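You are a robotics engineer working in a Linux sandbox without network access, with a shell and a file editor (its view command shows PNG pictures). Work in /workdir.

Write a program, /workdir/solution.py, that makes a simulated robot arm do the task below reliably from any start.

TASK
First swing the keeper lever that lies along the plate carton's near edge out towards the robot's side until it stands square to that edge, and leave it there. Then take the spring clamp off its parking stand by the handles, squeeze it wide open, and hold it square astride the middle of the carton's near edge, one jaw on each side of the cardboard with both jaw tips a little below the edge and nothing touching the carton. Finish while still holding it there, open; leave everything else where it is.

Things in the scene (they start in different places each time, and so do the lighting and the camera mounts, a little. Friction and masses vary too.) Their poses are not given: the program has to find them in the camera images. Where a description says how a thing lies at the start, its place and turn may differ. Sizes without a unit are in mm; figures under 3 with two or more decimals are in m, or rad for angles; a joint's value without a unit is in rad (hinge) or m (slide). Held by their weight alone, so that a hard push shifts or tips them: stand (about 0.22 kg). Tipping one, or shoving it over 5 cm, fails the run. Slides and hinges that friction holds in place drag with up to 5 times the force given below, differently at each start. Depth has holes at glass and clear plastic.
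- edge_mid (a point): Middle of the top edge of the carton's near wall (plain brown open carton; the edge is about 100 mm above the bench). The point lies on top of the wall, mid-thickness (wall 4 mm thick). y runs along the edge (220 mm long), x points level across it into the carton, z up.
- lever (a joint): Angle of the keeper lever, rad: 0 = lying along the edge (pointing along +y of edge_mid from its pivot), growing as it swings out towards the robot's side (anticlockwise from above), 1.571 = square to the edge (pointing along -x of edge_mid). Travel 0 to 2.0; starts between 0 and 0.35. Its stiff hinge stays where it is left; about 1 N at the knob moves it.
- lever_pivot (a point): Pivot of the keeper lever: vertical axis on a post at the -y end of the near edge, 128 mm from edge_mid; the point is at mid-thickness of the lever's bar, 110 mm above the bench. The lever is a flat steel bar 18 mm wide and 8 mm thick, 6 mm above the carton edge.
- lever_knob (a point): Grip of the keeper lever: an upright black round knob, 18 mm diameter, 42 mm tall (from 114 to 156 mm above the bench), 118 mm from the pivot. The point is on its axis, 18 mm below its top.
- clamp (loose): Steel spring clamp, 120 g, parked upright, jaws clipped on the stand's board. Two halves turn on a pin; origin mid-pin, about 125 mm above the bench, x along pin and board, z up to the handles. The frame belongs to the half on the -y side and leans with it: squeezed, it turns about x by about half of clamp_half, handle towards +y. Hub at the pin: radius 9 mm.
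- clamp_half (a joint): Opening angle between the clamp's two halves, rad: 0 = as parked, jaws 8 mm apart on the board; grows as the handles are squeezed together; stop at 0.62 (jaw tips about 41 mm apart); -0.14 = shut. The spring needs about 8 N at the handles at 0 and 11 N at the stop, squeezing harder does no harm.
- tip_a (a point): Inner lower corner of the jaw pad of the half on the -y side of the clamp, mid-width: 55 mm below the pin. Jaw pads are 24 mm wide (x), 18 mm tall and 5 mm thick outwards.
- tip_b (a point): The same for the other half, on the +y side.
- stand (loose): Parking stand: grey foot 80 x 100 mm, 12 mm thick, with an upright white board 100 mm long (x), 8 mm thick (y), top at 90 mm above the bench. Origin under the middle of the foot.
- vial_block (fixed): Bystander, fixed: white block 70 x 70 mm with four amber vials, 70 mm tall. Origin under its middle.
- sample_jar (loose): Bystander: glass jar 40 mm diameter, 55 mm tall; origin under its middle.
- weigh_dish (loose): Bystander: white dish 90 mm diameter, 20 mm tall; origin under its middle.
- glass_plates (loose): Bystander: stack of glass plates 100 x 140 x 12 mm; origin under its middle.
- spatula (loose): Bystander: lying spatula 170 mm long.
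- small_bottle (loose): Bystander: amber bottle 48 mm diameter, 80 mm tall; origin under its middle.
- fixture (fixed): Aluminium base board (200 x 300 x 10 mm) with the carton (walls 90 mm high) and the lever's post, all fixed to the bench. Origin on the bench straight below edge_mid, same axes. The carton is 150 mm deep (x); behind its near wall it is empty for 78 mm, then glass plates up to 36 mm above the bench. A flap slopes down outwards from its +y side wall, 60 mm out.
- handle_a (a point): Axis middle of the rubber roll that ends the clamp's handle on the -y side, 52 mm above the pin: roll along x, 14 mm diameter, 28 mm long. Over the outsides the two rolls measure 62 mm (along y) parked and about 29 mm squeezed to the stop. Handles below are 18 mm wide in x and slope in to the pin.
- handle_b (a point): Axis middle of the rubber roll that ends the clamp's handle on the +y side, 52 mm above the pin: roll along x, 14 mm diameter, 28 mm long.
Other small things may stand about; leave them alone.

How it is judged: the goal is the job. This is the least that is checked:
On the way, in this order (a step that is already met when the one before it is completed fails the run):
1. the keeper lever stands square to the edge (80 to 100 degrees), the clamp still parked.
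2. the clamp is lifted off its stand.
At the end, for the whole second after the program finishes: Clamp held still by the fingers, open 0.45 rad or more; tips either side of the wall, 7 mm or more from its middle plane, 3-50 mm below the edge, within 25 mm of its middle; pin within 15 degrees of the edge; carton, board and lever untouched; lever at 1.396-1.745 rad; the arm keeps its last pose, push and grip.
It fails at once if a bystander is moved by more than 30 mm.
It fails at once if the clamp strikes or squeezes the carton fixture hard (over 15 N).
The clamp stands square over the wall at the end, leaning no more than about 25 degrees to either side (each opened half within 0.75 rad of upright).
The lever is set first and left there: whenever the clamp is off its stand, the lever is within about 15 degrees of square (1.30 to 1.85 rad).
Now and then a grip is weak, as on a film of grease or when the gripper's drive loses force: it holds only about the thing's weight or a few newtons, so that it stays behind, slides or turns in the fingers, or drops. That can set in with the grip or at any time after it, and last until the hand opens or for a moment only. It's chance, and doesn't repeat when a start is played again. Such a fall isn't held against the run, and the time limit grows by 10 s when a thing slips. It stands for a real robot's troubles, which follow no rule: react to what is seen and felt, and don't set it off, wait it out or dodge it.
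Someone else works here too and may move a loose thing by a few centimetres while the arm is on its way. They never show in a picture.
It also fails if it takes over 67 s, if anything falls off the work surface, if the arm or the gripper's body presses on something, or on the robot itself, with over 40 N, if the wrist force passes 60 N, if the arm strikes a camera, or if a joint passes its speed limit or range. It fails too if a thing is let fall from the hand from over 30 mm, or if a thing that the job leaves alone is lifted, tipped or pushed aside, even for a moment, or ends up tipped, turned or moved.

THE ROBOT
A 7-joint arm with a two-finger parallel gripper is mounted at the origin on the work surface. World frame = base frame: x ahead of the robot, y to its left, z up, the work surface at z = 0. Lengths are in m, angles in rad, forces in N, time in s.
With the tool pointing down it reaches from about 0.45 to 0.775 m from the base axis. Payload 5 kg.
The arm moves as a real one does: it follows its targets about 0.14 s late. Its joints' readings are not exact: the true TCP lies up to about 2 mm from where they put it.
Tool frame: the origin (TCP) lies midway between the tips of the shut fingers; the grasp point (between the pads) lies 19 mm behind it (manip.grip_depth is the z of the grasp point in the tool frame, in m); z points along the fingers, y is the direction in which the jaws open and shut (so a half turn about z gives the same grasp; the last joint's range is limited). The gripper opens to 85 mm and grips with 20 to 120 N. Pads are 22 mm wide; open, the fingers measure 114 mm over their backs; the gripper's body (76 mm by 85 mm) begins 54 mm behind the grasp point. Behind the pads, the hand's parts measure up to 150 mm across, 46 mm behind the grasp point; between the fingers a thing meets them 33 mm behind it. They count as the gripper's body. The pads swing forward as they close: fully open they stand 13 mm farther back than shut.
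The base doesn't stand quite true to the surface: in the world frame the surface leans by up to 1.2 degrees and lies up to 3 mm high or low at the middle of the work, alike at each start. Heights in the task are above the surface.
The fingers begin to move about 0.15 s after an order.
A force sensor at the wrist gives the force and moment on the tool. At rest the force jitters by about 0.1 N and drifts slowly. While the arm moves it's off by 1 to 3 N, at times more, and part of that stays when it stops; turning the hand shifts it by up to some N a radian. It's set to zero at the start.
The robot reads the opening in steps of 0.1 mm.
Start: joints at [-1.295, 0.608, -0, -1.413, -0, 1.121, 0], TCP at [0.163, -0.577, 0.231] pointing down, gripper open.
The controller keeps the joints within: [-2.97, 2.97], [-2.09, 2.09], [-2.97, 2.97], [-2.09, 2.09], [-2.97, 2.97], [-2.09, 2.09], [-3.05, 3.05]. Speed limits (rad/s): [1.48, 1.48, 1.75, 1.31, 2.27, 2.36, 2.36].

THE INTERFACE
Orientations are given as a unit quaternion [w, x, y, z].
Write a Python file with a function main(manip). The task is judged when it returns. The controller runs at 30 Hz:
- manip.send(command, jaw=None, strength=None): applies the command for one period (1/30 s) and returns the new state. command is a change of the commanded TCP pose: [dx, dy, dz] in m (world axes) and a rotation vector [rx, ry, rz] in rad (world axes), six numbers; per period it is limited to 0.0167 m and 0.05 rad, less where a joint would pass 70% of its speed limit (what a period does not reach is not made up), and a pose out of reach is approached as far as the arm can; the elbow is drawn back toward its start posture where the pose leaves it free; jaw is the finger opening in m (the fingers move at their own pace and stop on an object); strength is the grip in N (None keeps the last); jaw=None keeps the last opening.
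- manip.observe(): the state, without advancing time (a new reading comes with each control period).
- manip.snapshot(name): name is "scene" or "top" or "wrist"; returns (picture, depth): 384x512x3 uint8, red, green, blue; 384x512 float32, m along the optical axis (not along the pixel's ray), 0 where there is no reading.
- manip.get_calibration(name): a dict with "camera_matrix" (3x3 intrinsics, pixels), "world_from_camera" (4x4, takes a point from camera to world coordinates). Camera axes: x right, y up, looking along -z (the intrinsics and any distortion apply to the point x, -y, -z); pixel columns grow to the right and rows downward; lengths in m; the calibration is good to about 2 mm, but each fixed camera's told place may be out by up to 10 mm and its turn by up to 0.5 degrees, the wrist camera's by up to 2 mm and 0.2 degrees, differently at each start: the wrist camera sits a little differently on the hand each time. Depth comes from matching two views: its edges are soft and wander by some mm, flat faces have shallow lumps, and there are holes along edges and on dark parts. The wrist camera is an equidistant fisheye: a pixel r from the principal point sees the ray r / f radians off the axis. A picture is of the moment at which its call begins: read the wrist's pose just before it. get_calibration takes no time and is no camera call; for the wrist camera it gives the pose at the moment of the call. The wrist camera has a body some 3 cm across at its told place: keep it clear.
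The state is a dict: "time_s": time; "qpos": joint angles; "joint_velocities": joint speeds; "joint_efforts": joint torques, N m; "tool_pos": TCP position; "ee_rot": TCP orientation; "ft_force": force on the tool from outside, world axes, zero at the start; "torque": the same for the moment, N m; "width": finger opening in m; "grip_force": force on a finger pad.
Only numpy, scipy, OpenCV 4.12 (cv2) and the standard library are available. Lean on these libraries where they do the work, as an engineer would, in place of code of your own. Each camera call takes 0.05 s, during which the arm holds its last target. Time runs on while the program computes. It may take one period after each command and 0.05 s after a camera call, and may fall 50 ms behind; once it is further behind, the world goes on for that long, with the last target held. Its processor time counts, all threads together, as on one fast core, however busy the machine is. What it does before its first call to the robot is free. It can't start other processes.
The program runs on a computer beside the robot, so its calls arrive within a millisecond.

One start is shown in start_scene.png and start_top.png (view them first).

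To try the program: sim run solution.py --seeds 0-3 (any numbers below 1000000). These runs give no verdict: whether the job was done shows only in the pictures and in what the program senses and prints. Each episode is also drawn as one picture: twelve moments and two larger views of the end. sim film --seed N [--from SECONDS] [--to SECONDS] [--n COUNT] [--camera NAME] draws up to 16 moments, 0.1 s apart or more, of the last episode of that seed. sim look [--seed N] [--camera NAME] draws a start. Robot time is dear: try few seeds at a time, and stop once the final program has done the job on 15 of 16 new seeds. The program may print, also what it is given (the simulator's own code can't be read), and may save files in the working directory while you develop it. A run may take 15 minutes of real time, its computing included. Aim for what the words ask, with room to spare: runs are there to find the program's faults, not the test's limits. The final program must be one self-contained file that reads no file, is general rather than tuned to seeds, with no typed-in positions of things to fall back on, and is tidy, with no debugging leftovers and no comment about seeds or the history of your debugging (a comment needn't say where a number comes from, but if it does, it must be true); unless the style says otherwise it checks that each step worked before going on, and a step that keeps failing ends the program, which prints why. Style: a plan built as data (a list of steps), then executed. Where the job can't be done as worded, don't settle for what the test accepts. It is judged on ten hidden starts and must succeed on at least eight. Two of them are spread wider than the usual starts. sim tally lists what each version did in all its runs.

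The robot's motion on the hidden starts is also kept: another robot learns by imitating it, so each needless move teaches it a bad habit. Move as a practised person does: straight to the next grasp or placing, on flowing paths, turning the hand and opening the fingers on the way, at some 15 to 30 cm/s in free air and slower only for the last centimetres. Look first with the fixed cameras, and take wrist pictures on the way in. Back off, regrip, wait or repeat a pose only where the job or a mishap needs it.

View /workdir/start_scene.png

View /workdir/start_top.png

```bash
cd /workdir; ls -la; sim --help; sim run --help; sim look --help; sim film --help; nproc; python3 -c "import numpy,scipy,cv2;print(numpy.__version__,scipy.__version__,cv2.__version__)"; python3 -c "import matplotlib"
```

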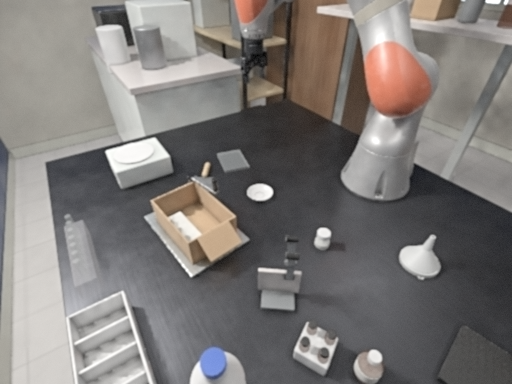

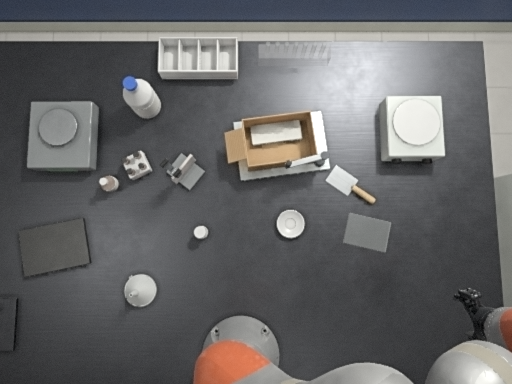

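```text
total 504
drwxr-xr-x  3 agent agent   4096 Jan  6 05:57 .
drwxr-xr-x 23 root  root    4096 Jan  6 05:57 ..
drwxr-xr-x  2 agent agent   4096 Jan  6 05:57 pics
-rw-r--r--  1 agent agent 256314 Jan  1  1970 start_scene.png
-rw-r--r--  1 agent agent 243302 Jan  1  1970 start_top.png
usage: sim [-h] {run,look,film,tally} ...

positional arguments:
  {run,look,film,tally}

options:
  -h, --help            show this help message and exit
usage: sim run [-h] [--seeds SEEDS] [--film] program

positional arguments:
  program

options:
  -h, --help     show this help message and exit
  --seeds SEEDS
  --film
usage: sim look [-h] [--seed SEED] [--camera CAMERA]

options:
  -h, --help       show this help message and exit
  --seed SEED
  --camera CAMERA
usage: sim film [-h] [--seed SEED] [--from START] [--to STOP] [--n N]
                [--camera CAMERA]

options:
  -h, --help       show this help message and exit
  --seed SEED
  --from START
  --to STOP
  --n N
  --camera CAMERA
4
2.3.5 1.16.1 4.12.0
Traceback (most recent call last):
  File "<string>", line 1, in <module>
    import matplotlib
ModuleNotFoundError: No module named 'matplotlib'
```

```bash
cd /workdir; mkdir -p dev data; cat > dev/grab.py <<'E'
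import numpy as np, pickle, time, os
def main(manip):
    d={}
    for n in ("top","scene","wrist"):
        d[n]=(manip.get_calibration(n),)+tuple(manip.snapshot(n))
    d['top2']=(manip.get_calibration('top'),)+tuple(manip.snapshot('top'))
    d['st']=manip.observe()
    print(d['st'], manip.grip_depth, [x for x in dir(manip) if x[0]!='_'])
    for n in ("top","scene","wrist"): print(n,d[n][0])
    k=len([f for f in os.listdir('/workdir/data') if f.startswith('g')])
    pickle.dump(d,open('/workdir/data/g%d_%d.pkl'%(k,int(d['top'][0]['world_from_camera'][0][3]*1e6)),'wb'))
E
sim run dev/grab.py --seeds 0-0; ls data pics; sim tally
```

```text
seed 0: ran (1.5 s)
  peaks (forces smoothed over 0.04 s; joint_speed as a share of its limit): {'wrist_N': 0.04, 'joint_speed': 0.0}
  printed:
    {'time_s': 0.2, 'qpos': array([-1.29500385e+00,  6.07802593e-01, -5.07877776e-06, -1.41319850e+00,
           -6.78081960e-07,  1.12060008e+00, -2.92351464e-07]), 'joint_velocities': array([ 3.74749175e-04,  9.56588629e-04, -9.67628168e-04,  3.92348998e-04,
            8.48948963e-04, -1.34590180e-03,  2.64828836e-05]), 'joint_efforts': array([-5.76645690e-01, -5.77701714e+01, -7.99886878e-01,  2.40555439e+01,
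           -6.76146110e-01, -3.25398419e-02, -1.82057124e-03]), 'tool_pos': array([ 0.16337951, -0.57731506,  0.23132008]), 'ee_rot': array([-1.16946297e-06,  7.97592033e-01, -6.03197272e-01, -4.45653113e-06]), 'ft_force': array([-0.26730327, -0.06494488, -0.27114435]), 'torque': array([0.00924992, 0.00958495, 0.0075468 ]), 'grip_force': 0.0, 'width': 0.085375} -0.0187 ['PlanningError', 'get_calibration', 'grip_depth', 'observe', 'send', 'snapshot']
    top {'camera_matrix': array([[384.81377638,   0.        , 254.48047635],
           [  0.        , 384.81377638, 190.61549964],
           [  0.        ,   0.        ,   1.        ]]), 'world_from_camera': array([[-0.01013728,  0.98899492, -0.14760175,  0.35387208],
           [-0.99990156, -0.01145775, -0.00809862, -0.0623347 ],
           [-0.00970067,  0.14750512,  0.98901372,  1.25672482],
           [ 0.        ,  0.        ,  0.        ,  1.        ]])}
    scene {'camera_matrix': array([[286.26976199,   0.        , 254.03442992],
           [  0.        , 286.26976199, 192.70633254],
           [  0.        ,   0.        ,   1.        ]]), 'world_from_camera': array([[-0.84261813, -0.35475437,  0.40514692,  0.85120686],
           [ 0.53840022, -0.57027304,  0.62041427,  0.49336642],
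           [ 0.01094969,  0.7409035 ,  0.67152223,  0.69437414],
           [ 0.        ,  0.        ,  0.        ,  1.        ]])}
    wrist {'camera_matrix': array([[297.31863964,   0.        , 257.19501464],
           [  0.        , 297.31863964, 191.22189545],
           [  0.        ,   0.        ,   1.        ]]), 'world_from_camera': array([[-9.62475836e-01,  2.59253751e-01,  8.01732967e-02,
             1.80636127e-01],
           [-2.71367397e-01, -9.19475954e-01, -2.84470922e-01,
            -6.49820465e-01],
           [-3.27350860e-05, -2.95552807e-01,  9.55326404e-01,
             3.72354232e-01],
           [ 0.00000000e+00,  0.00000000e+00,  0.00000000e+00,
             1.00000000e+00]])}
1 run
data:
g0_353872.pkl

pics:
version 1, dev/grab.py: 1 runs, on seeds 0; peak wrist force 0 N, highest fall 0 mm, largest shift of a thing to be left alone 0 mm
The program as it stands hasn't run.
```

```bash
cd /workdir; sim run dev/grab.py --seeds 1-11 | grep ^seed; ls -tr data pics; sim look --seed 1; sim look --seed 1 --camera wrist; sim look --camera x
```

```text
seed 1: ran (1.5 s)
seed 2: ran (1.5 s)
seed 3: ran (1.5 s)
seed 4: ran (1.5 s)
seed 5: ran (1.5 s)
seed 6: ran (1.5 s)
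seed 7: ran (1.5 s)
seed 8: ran (1.5 s)
seed 9: ran (1.5 s)
seed 10: ran (1.5 s)
seed 11: ran (1.5 s)
pics:

data:
g0_353872.pkl
g1_333156.pkl
g2_331291.pkl
g3_358721.pkl
g4_346156.pkl
g5_368749.pkl
g6_343388.pkl
g7_365237.pkl
g8_327189.pkl
g9_346219.pkl
g10_338062.pkl
g11_370399.pkl
picture: /workdir/pics/look_1.png
picture: /workdir/pics/look_2.png
refused: cameras: scene, top, wrist
```

```bash
cd /workdir; cat > dev/lib.py <<'E'
import numpy as np, pickle, glob, cv2
def load(k): return pickle.load(open(glob.glob('/workdir/data/g%d_*'%k)[0],'rb'))
def cloud(cal,dep):
    K=cal['camera_matrix'];T=cal['world_from_camera']
    v,u=np.mgrid[:dep.shape[0],:dep.shape[1]]
    p=np.stack([(u-K[0,2])/K[0,0]*dep,-(v-K[1,2])/K[1,1]*dep,-dep],-1)
    return p@T[:3,:3].T+T[:3,3]
def save(n,im): cv2.imwrite('/workdir/pics/'+n+'.png',im[...,::-1])
def grid(ims,c):
    while len(ims)%c: ims.append(ims[0]*0)
    return np.vstack([np.hstack(ims[i:i+c]) for i in range(0,len(ims),c)])
E
cat > dev/v1.py <<'E'
from lib import *
save('tops',grid([load(k)['top'][1] for k in range(12)],4))
save('scenes',grid([load(k)['scene'][1] for k in range(12)],4))
ims=[]
d=load(0)
for n in('top','scene','wrist'):
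    c,i,dp=d[n];z=cloud(c,dp)[...,2]
    h=cv2.applyColorMap(np.clip((z+.02)/.22*255,0,255).astype('u1'),cv2.COLORMAP_TURBO)[...,::-1].copy();h[dp==0]=0
    ims+=[cv2.resize(x,None,fx=2,fy=2,interpolation=0) for x in(i,h)]
save('d',grid(ims,2))
E
cd dev; python3 v1.py
```

View /workdir/pics/tops.png

View /workdir/pics/scenes.png

View /workdir/pics/d.png

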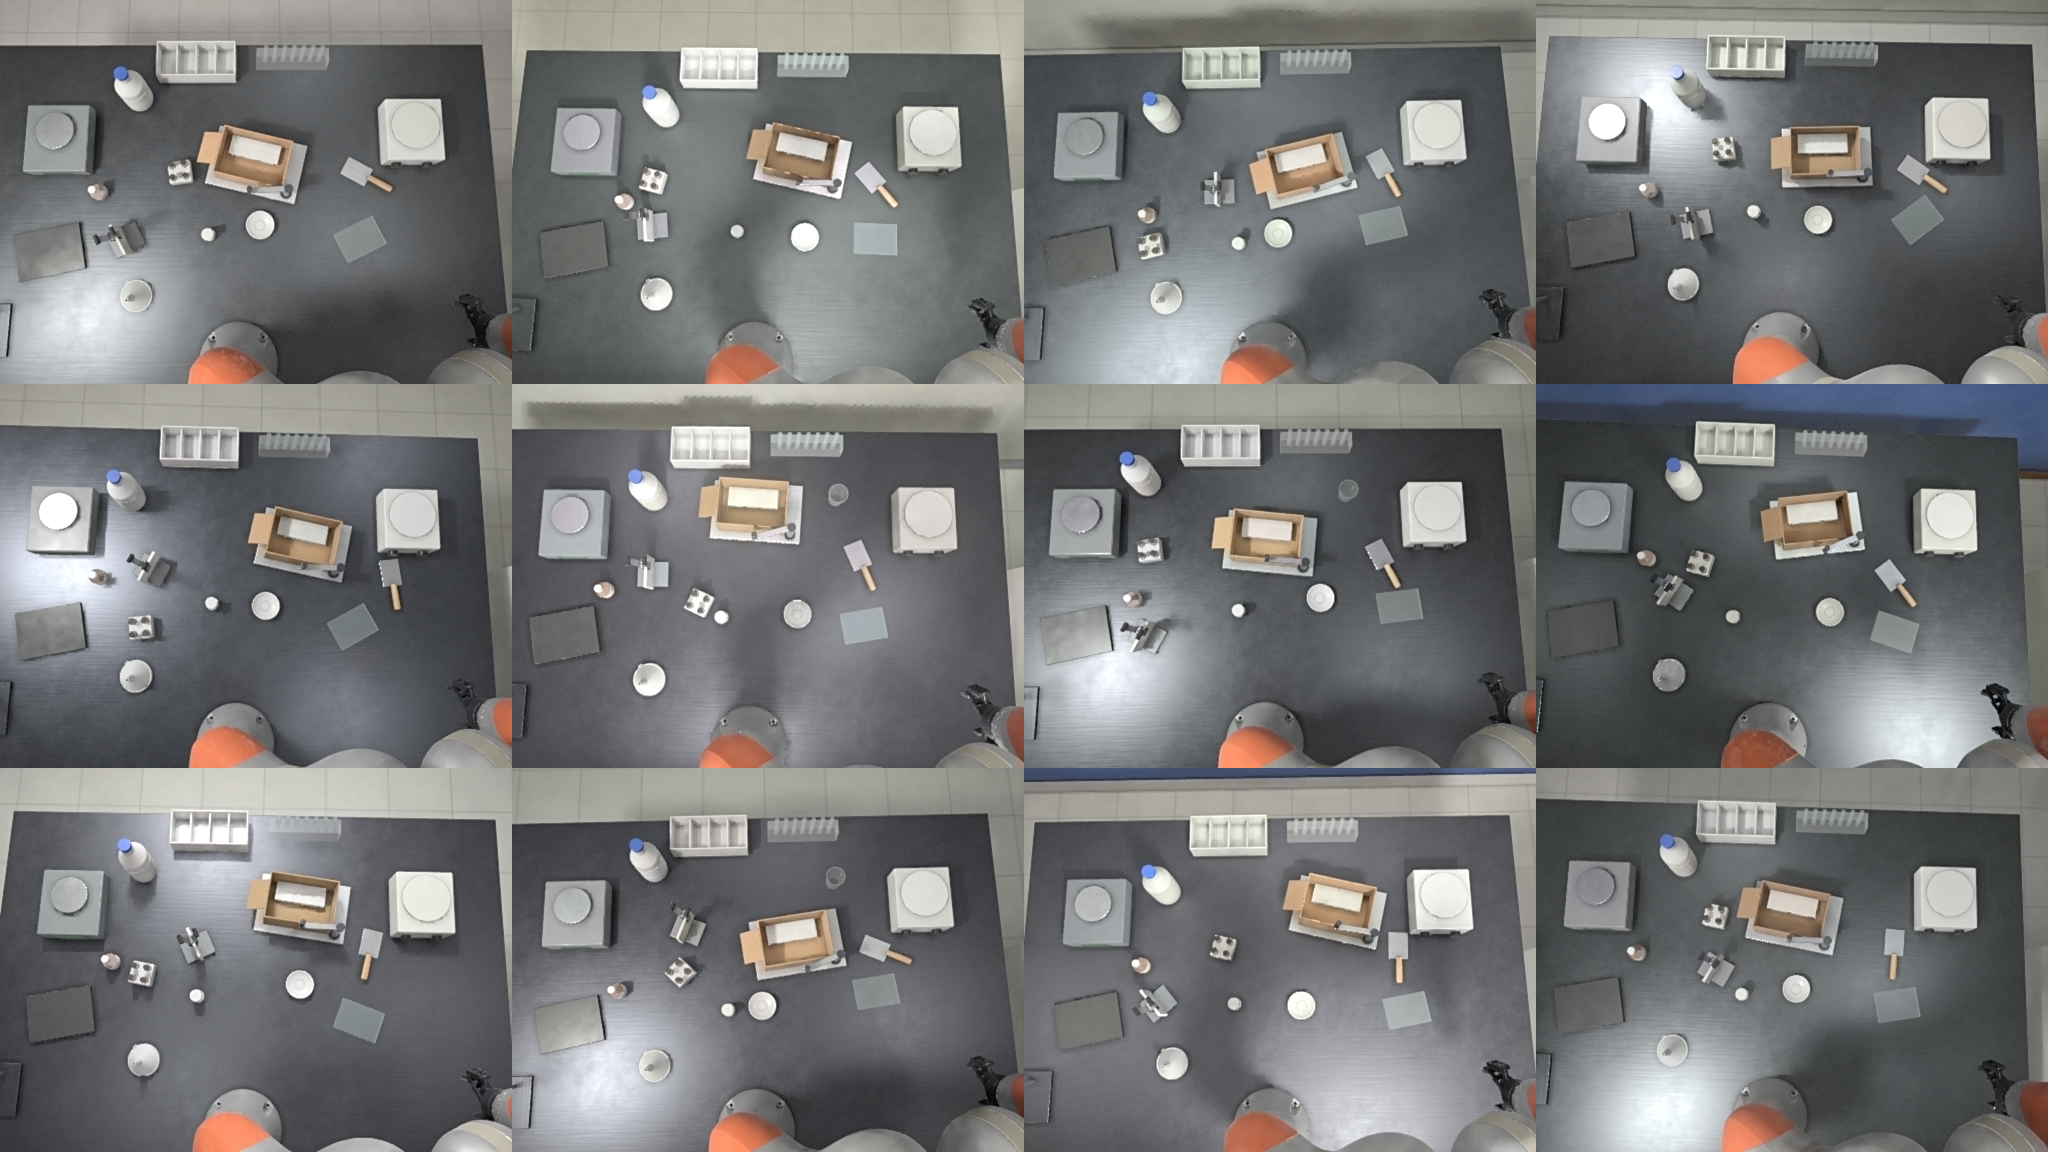

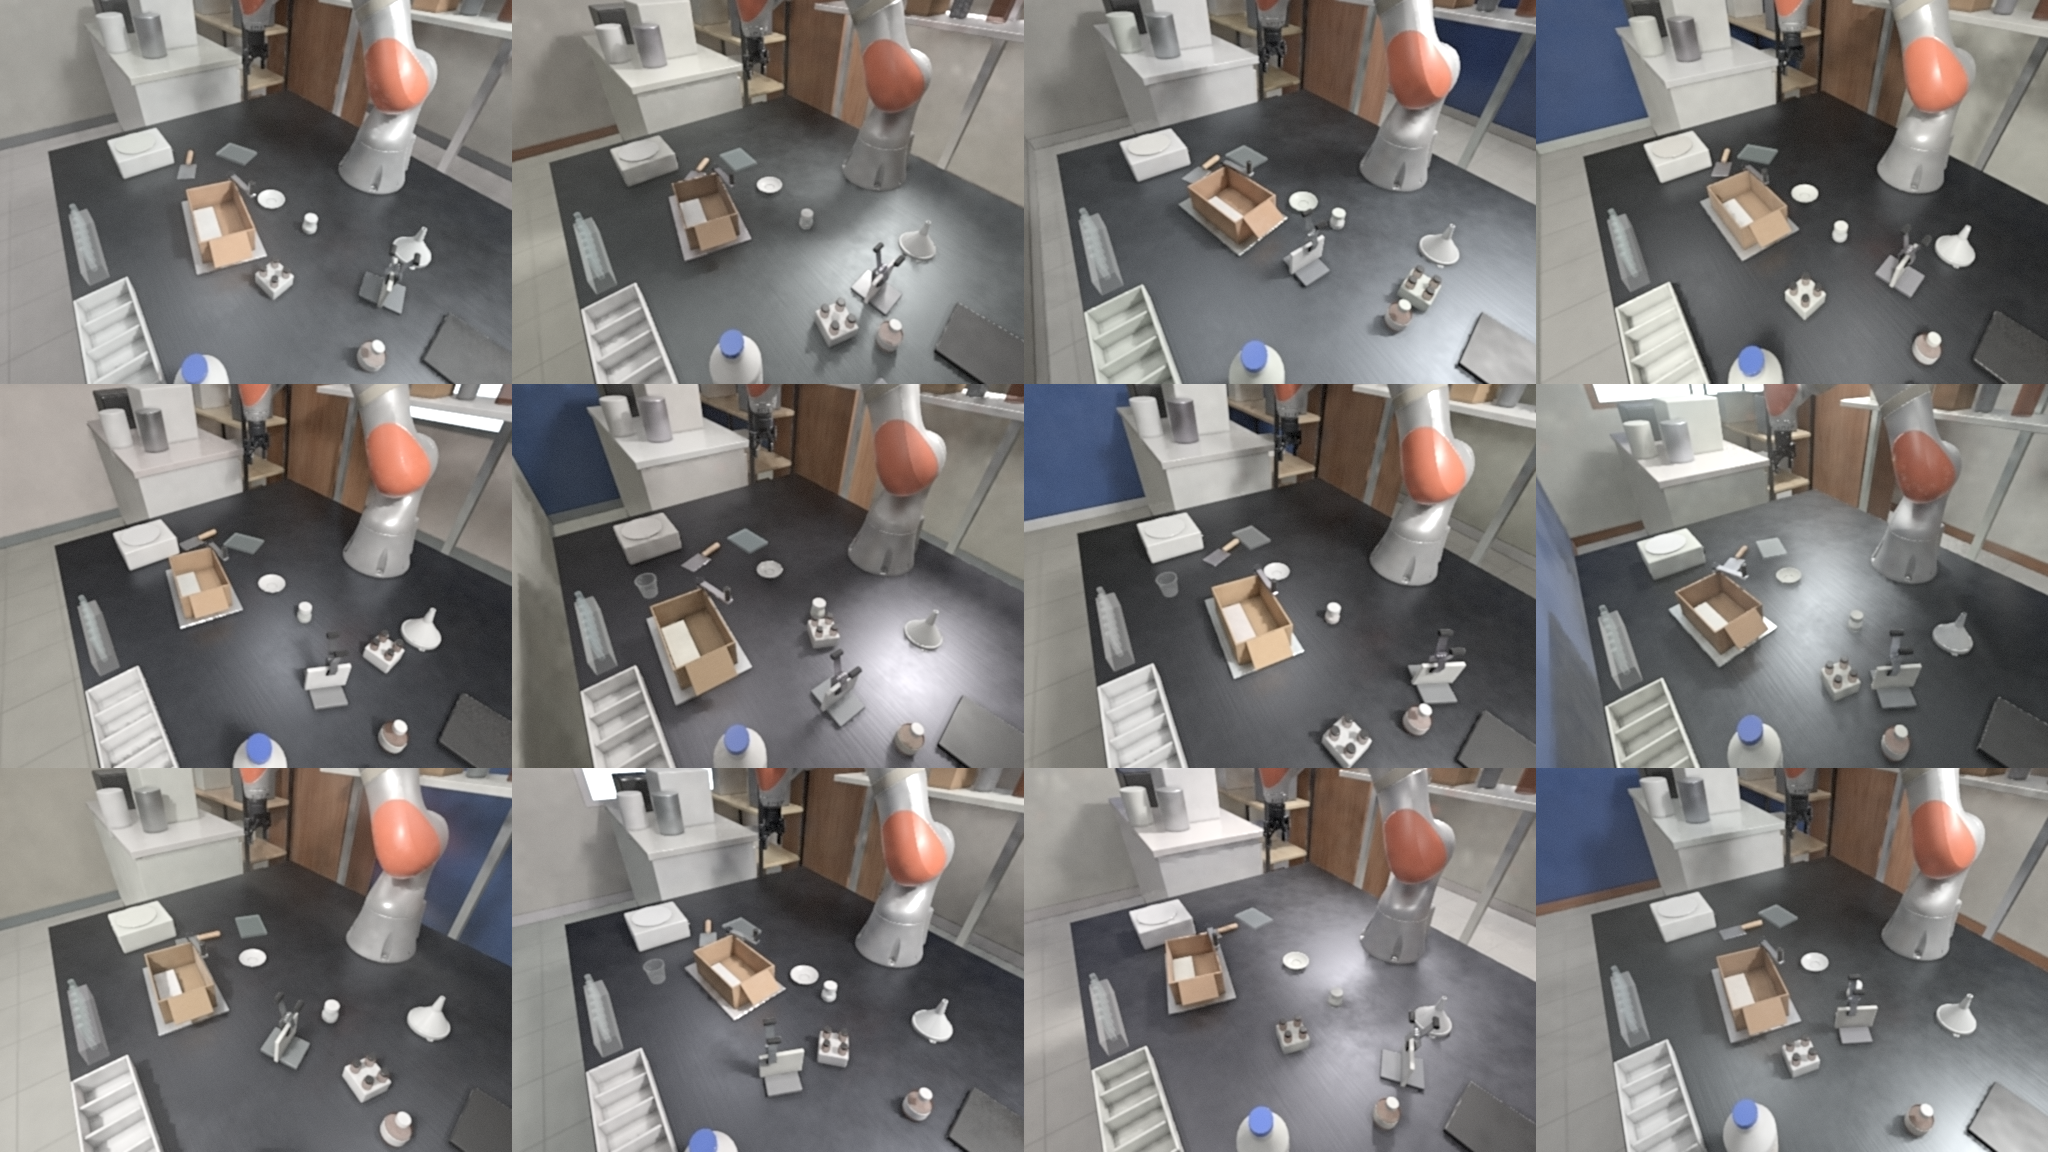

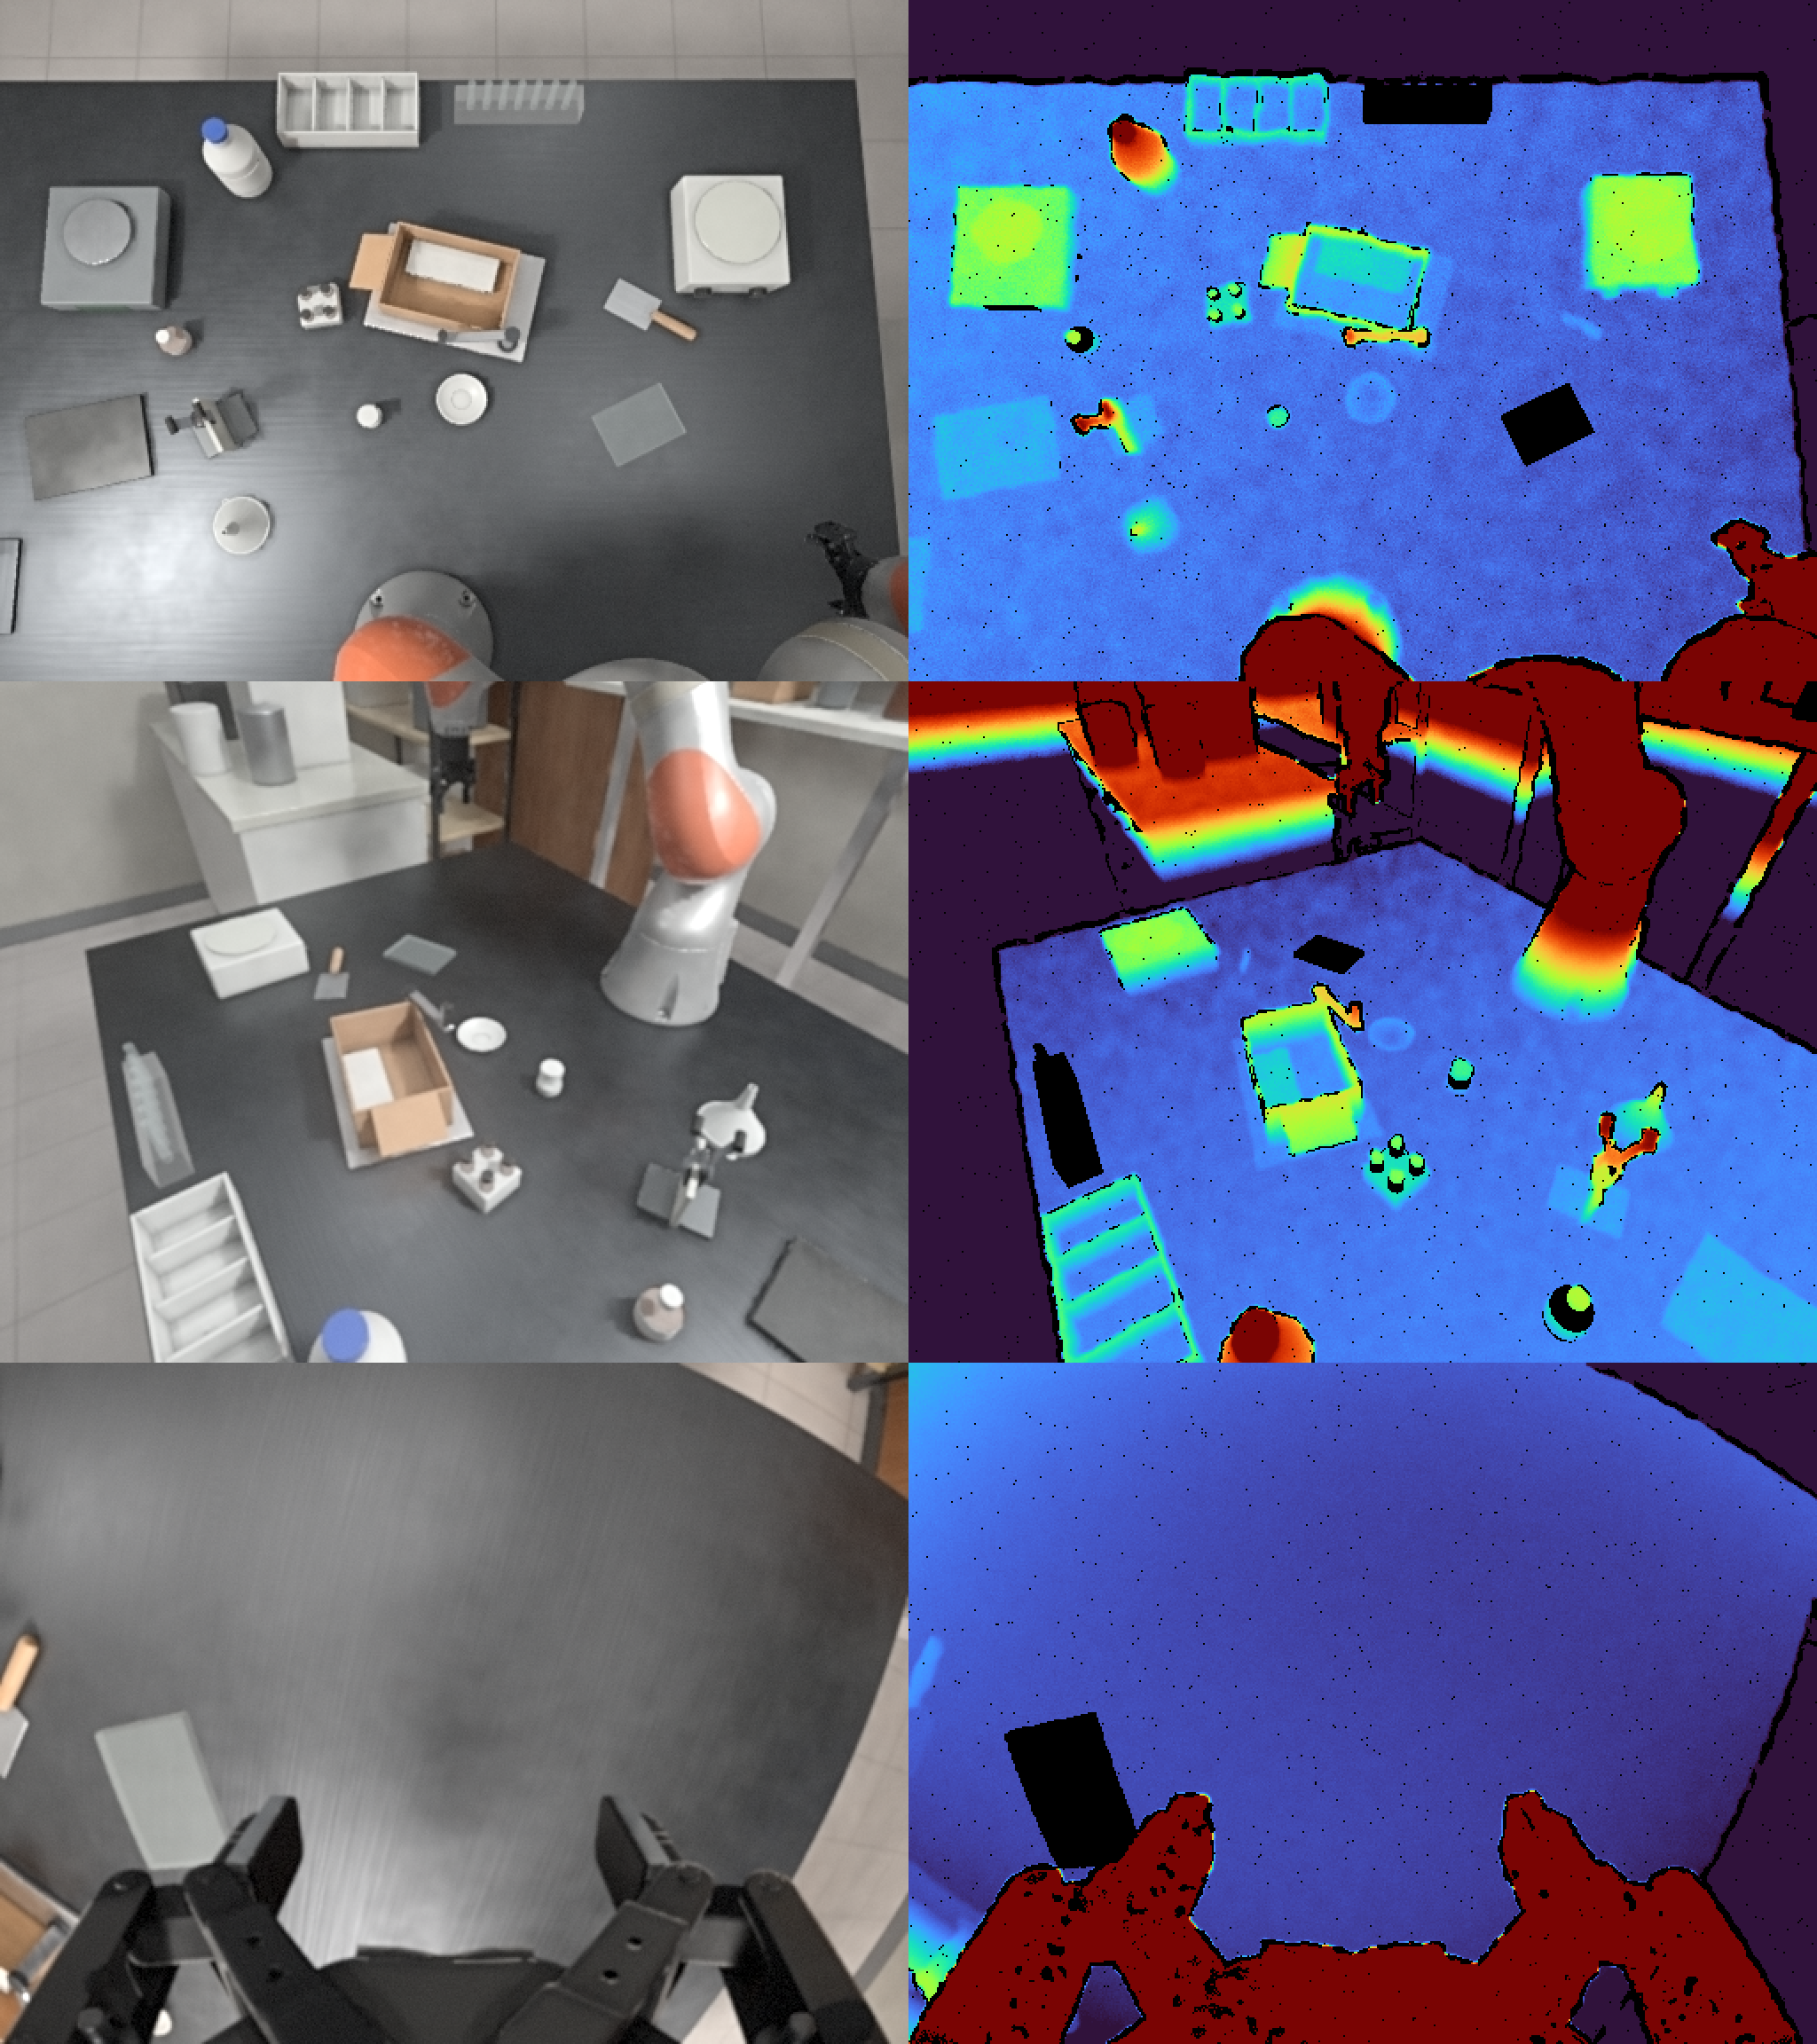

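```bash
cd /workdir/dev; cat > v2.py <<'E'
from lib import *
def plane(P):
    P=P[(abs(P[:,2])<.04)&(P[:,0]>.2)&(P[:,0]<.8)&(abs(P[:,1])<.6)]
    A=np.c_[P[:,:2],np.ones(len(P))];m=np.ones(len(P),bool)
    for t in(.015,.008,.004,.004):
        c=np.linalg.lstsq(A[m],P[m,2],rcond=None)[0];m=abs(A@c-P[:,2])<t
    return c,np.std((A@c-P[:,2])[m])
ims=[]
for k in range(12):
  d=load(k)
  for n in('top','scene'):
    c,i,dp=d[n];P=cloud(c,dp)[dp>0]
    pl,s=plane(P);print(k,n,pl.round(4),round(pl@[.55,0,1],4),s.round(4))
    P[:,2]-=P[:,:2]@pl[:2]+pl[2]
    if k<3:
      P=P[np.argsort(P[:,2])]
      u=((.55-P[:,1])/.001).astype(int);v=((.85-P[:,0])/.001).astype(int)
      m=(u>=0)&(u<899)&(v>=0)&(v<649)&(P[:,2]>.005)
      im=np.zeros((650,900,3),'u1')
      col=cv2.applyColorMap(np.clip(P[m,2]/.2*255,0,255).astype('u1')[:,None],cv2.COLORMAP_TURBO)[:,0,::-1]
      for a in(0,1):
        for b in(0,1): im[v[m]+a,u[m]+b]=col
      ims.append(im)
save('d',grid(ims,2))
q=d['st']['qpos'];print(q,d['st']['tool_pos'])
r=.42*np.sin(q[1])+.4*np.sin(q[1]-q[3]);z=.36+.42*np.cos(q[1])+.4*np.cos(q[1]-q[3]);print(r,z,np.hypot(*d['st']['tool_pos'][:2]))
E
python3 v2.py
```

View /workdir/pics/d.png

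```text
0 top [0.006  0.0127 0.0075] 0.0109 0.002
0 scene [0.0007 0.0167 0.008 ] 0.0084 0.0016
1 top [ 0.0056  0.0119 -0.0032] -0.0001 0.0021
1 scene [0.0021 0.0122 0.0072] 0.0083 0.0016
2 top [0.0057 0.0188 0.0005] 0.0036 0.0021
2 scene [ 0.0082  0.0148 -0.0063] -0.0018 0.0015
3 top [0.0062 0.0062 0.0019] 0.0052 0.0021
3 scene [ 0.0092  0.0078 -0.0039] 0.0012 0.0016
4 top [0.0119 0.0126 0.0002] 0.0067 0.0021
4 scene [ 0.0063  0.0184 -0.007 ] -0.0035 0.0016
5 top [0.0096 0.0055 0.0023] 0.0076 0.0021
5 scene [0.0109 0.0118 0.0006] 0.0065 0.0016
6 top [ 0.0077  0.0119 -0.0049] -0.0007 0.0021
6 scene [0.0032 0.0072 0.0056] 0.0073 0.0016
7 top [0.0073 0.0112 0.0016] 0.0056 0.0021
7 scene [ 0.0118  0.005  -0.0024] 0.004 0.0016
8 top [ 0.0135  0.0104 -0.0094] -0.002 0.0021
8 scene [0.0015 0.0131 0.0017] 0.0026 0.0015
9 top [ 0.0085  0.0107 -0.0025] 0.0022 0.0021
9 scene [ 0.01    0.017  -0.0025] 0.003 0.0016
10 top [ 0.0022  0.0103 -0.0062] -0.005 0.0021
10 scene [0.003  0.0088 0.0037] 0.0054 0.0016
11 top [0.0061 0.018  0.0027] 0.006 0.0021
11 scene [ 0.0113  0.0143 -0.0007] 0.0055 0.0015
[-1.29499380e+00  6.07795271e-01 -1.76509288e-06 -1.41319712e+00
  6.50980938e-06  1.12059997e+00  5.85923001e-06] [ 0.16338942 -0.57731394  0.23132497]
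0.5999894882161111 0.5307249701044504 0.599989576821756
```

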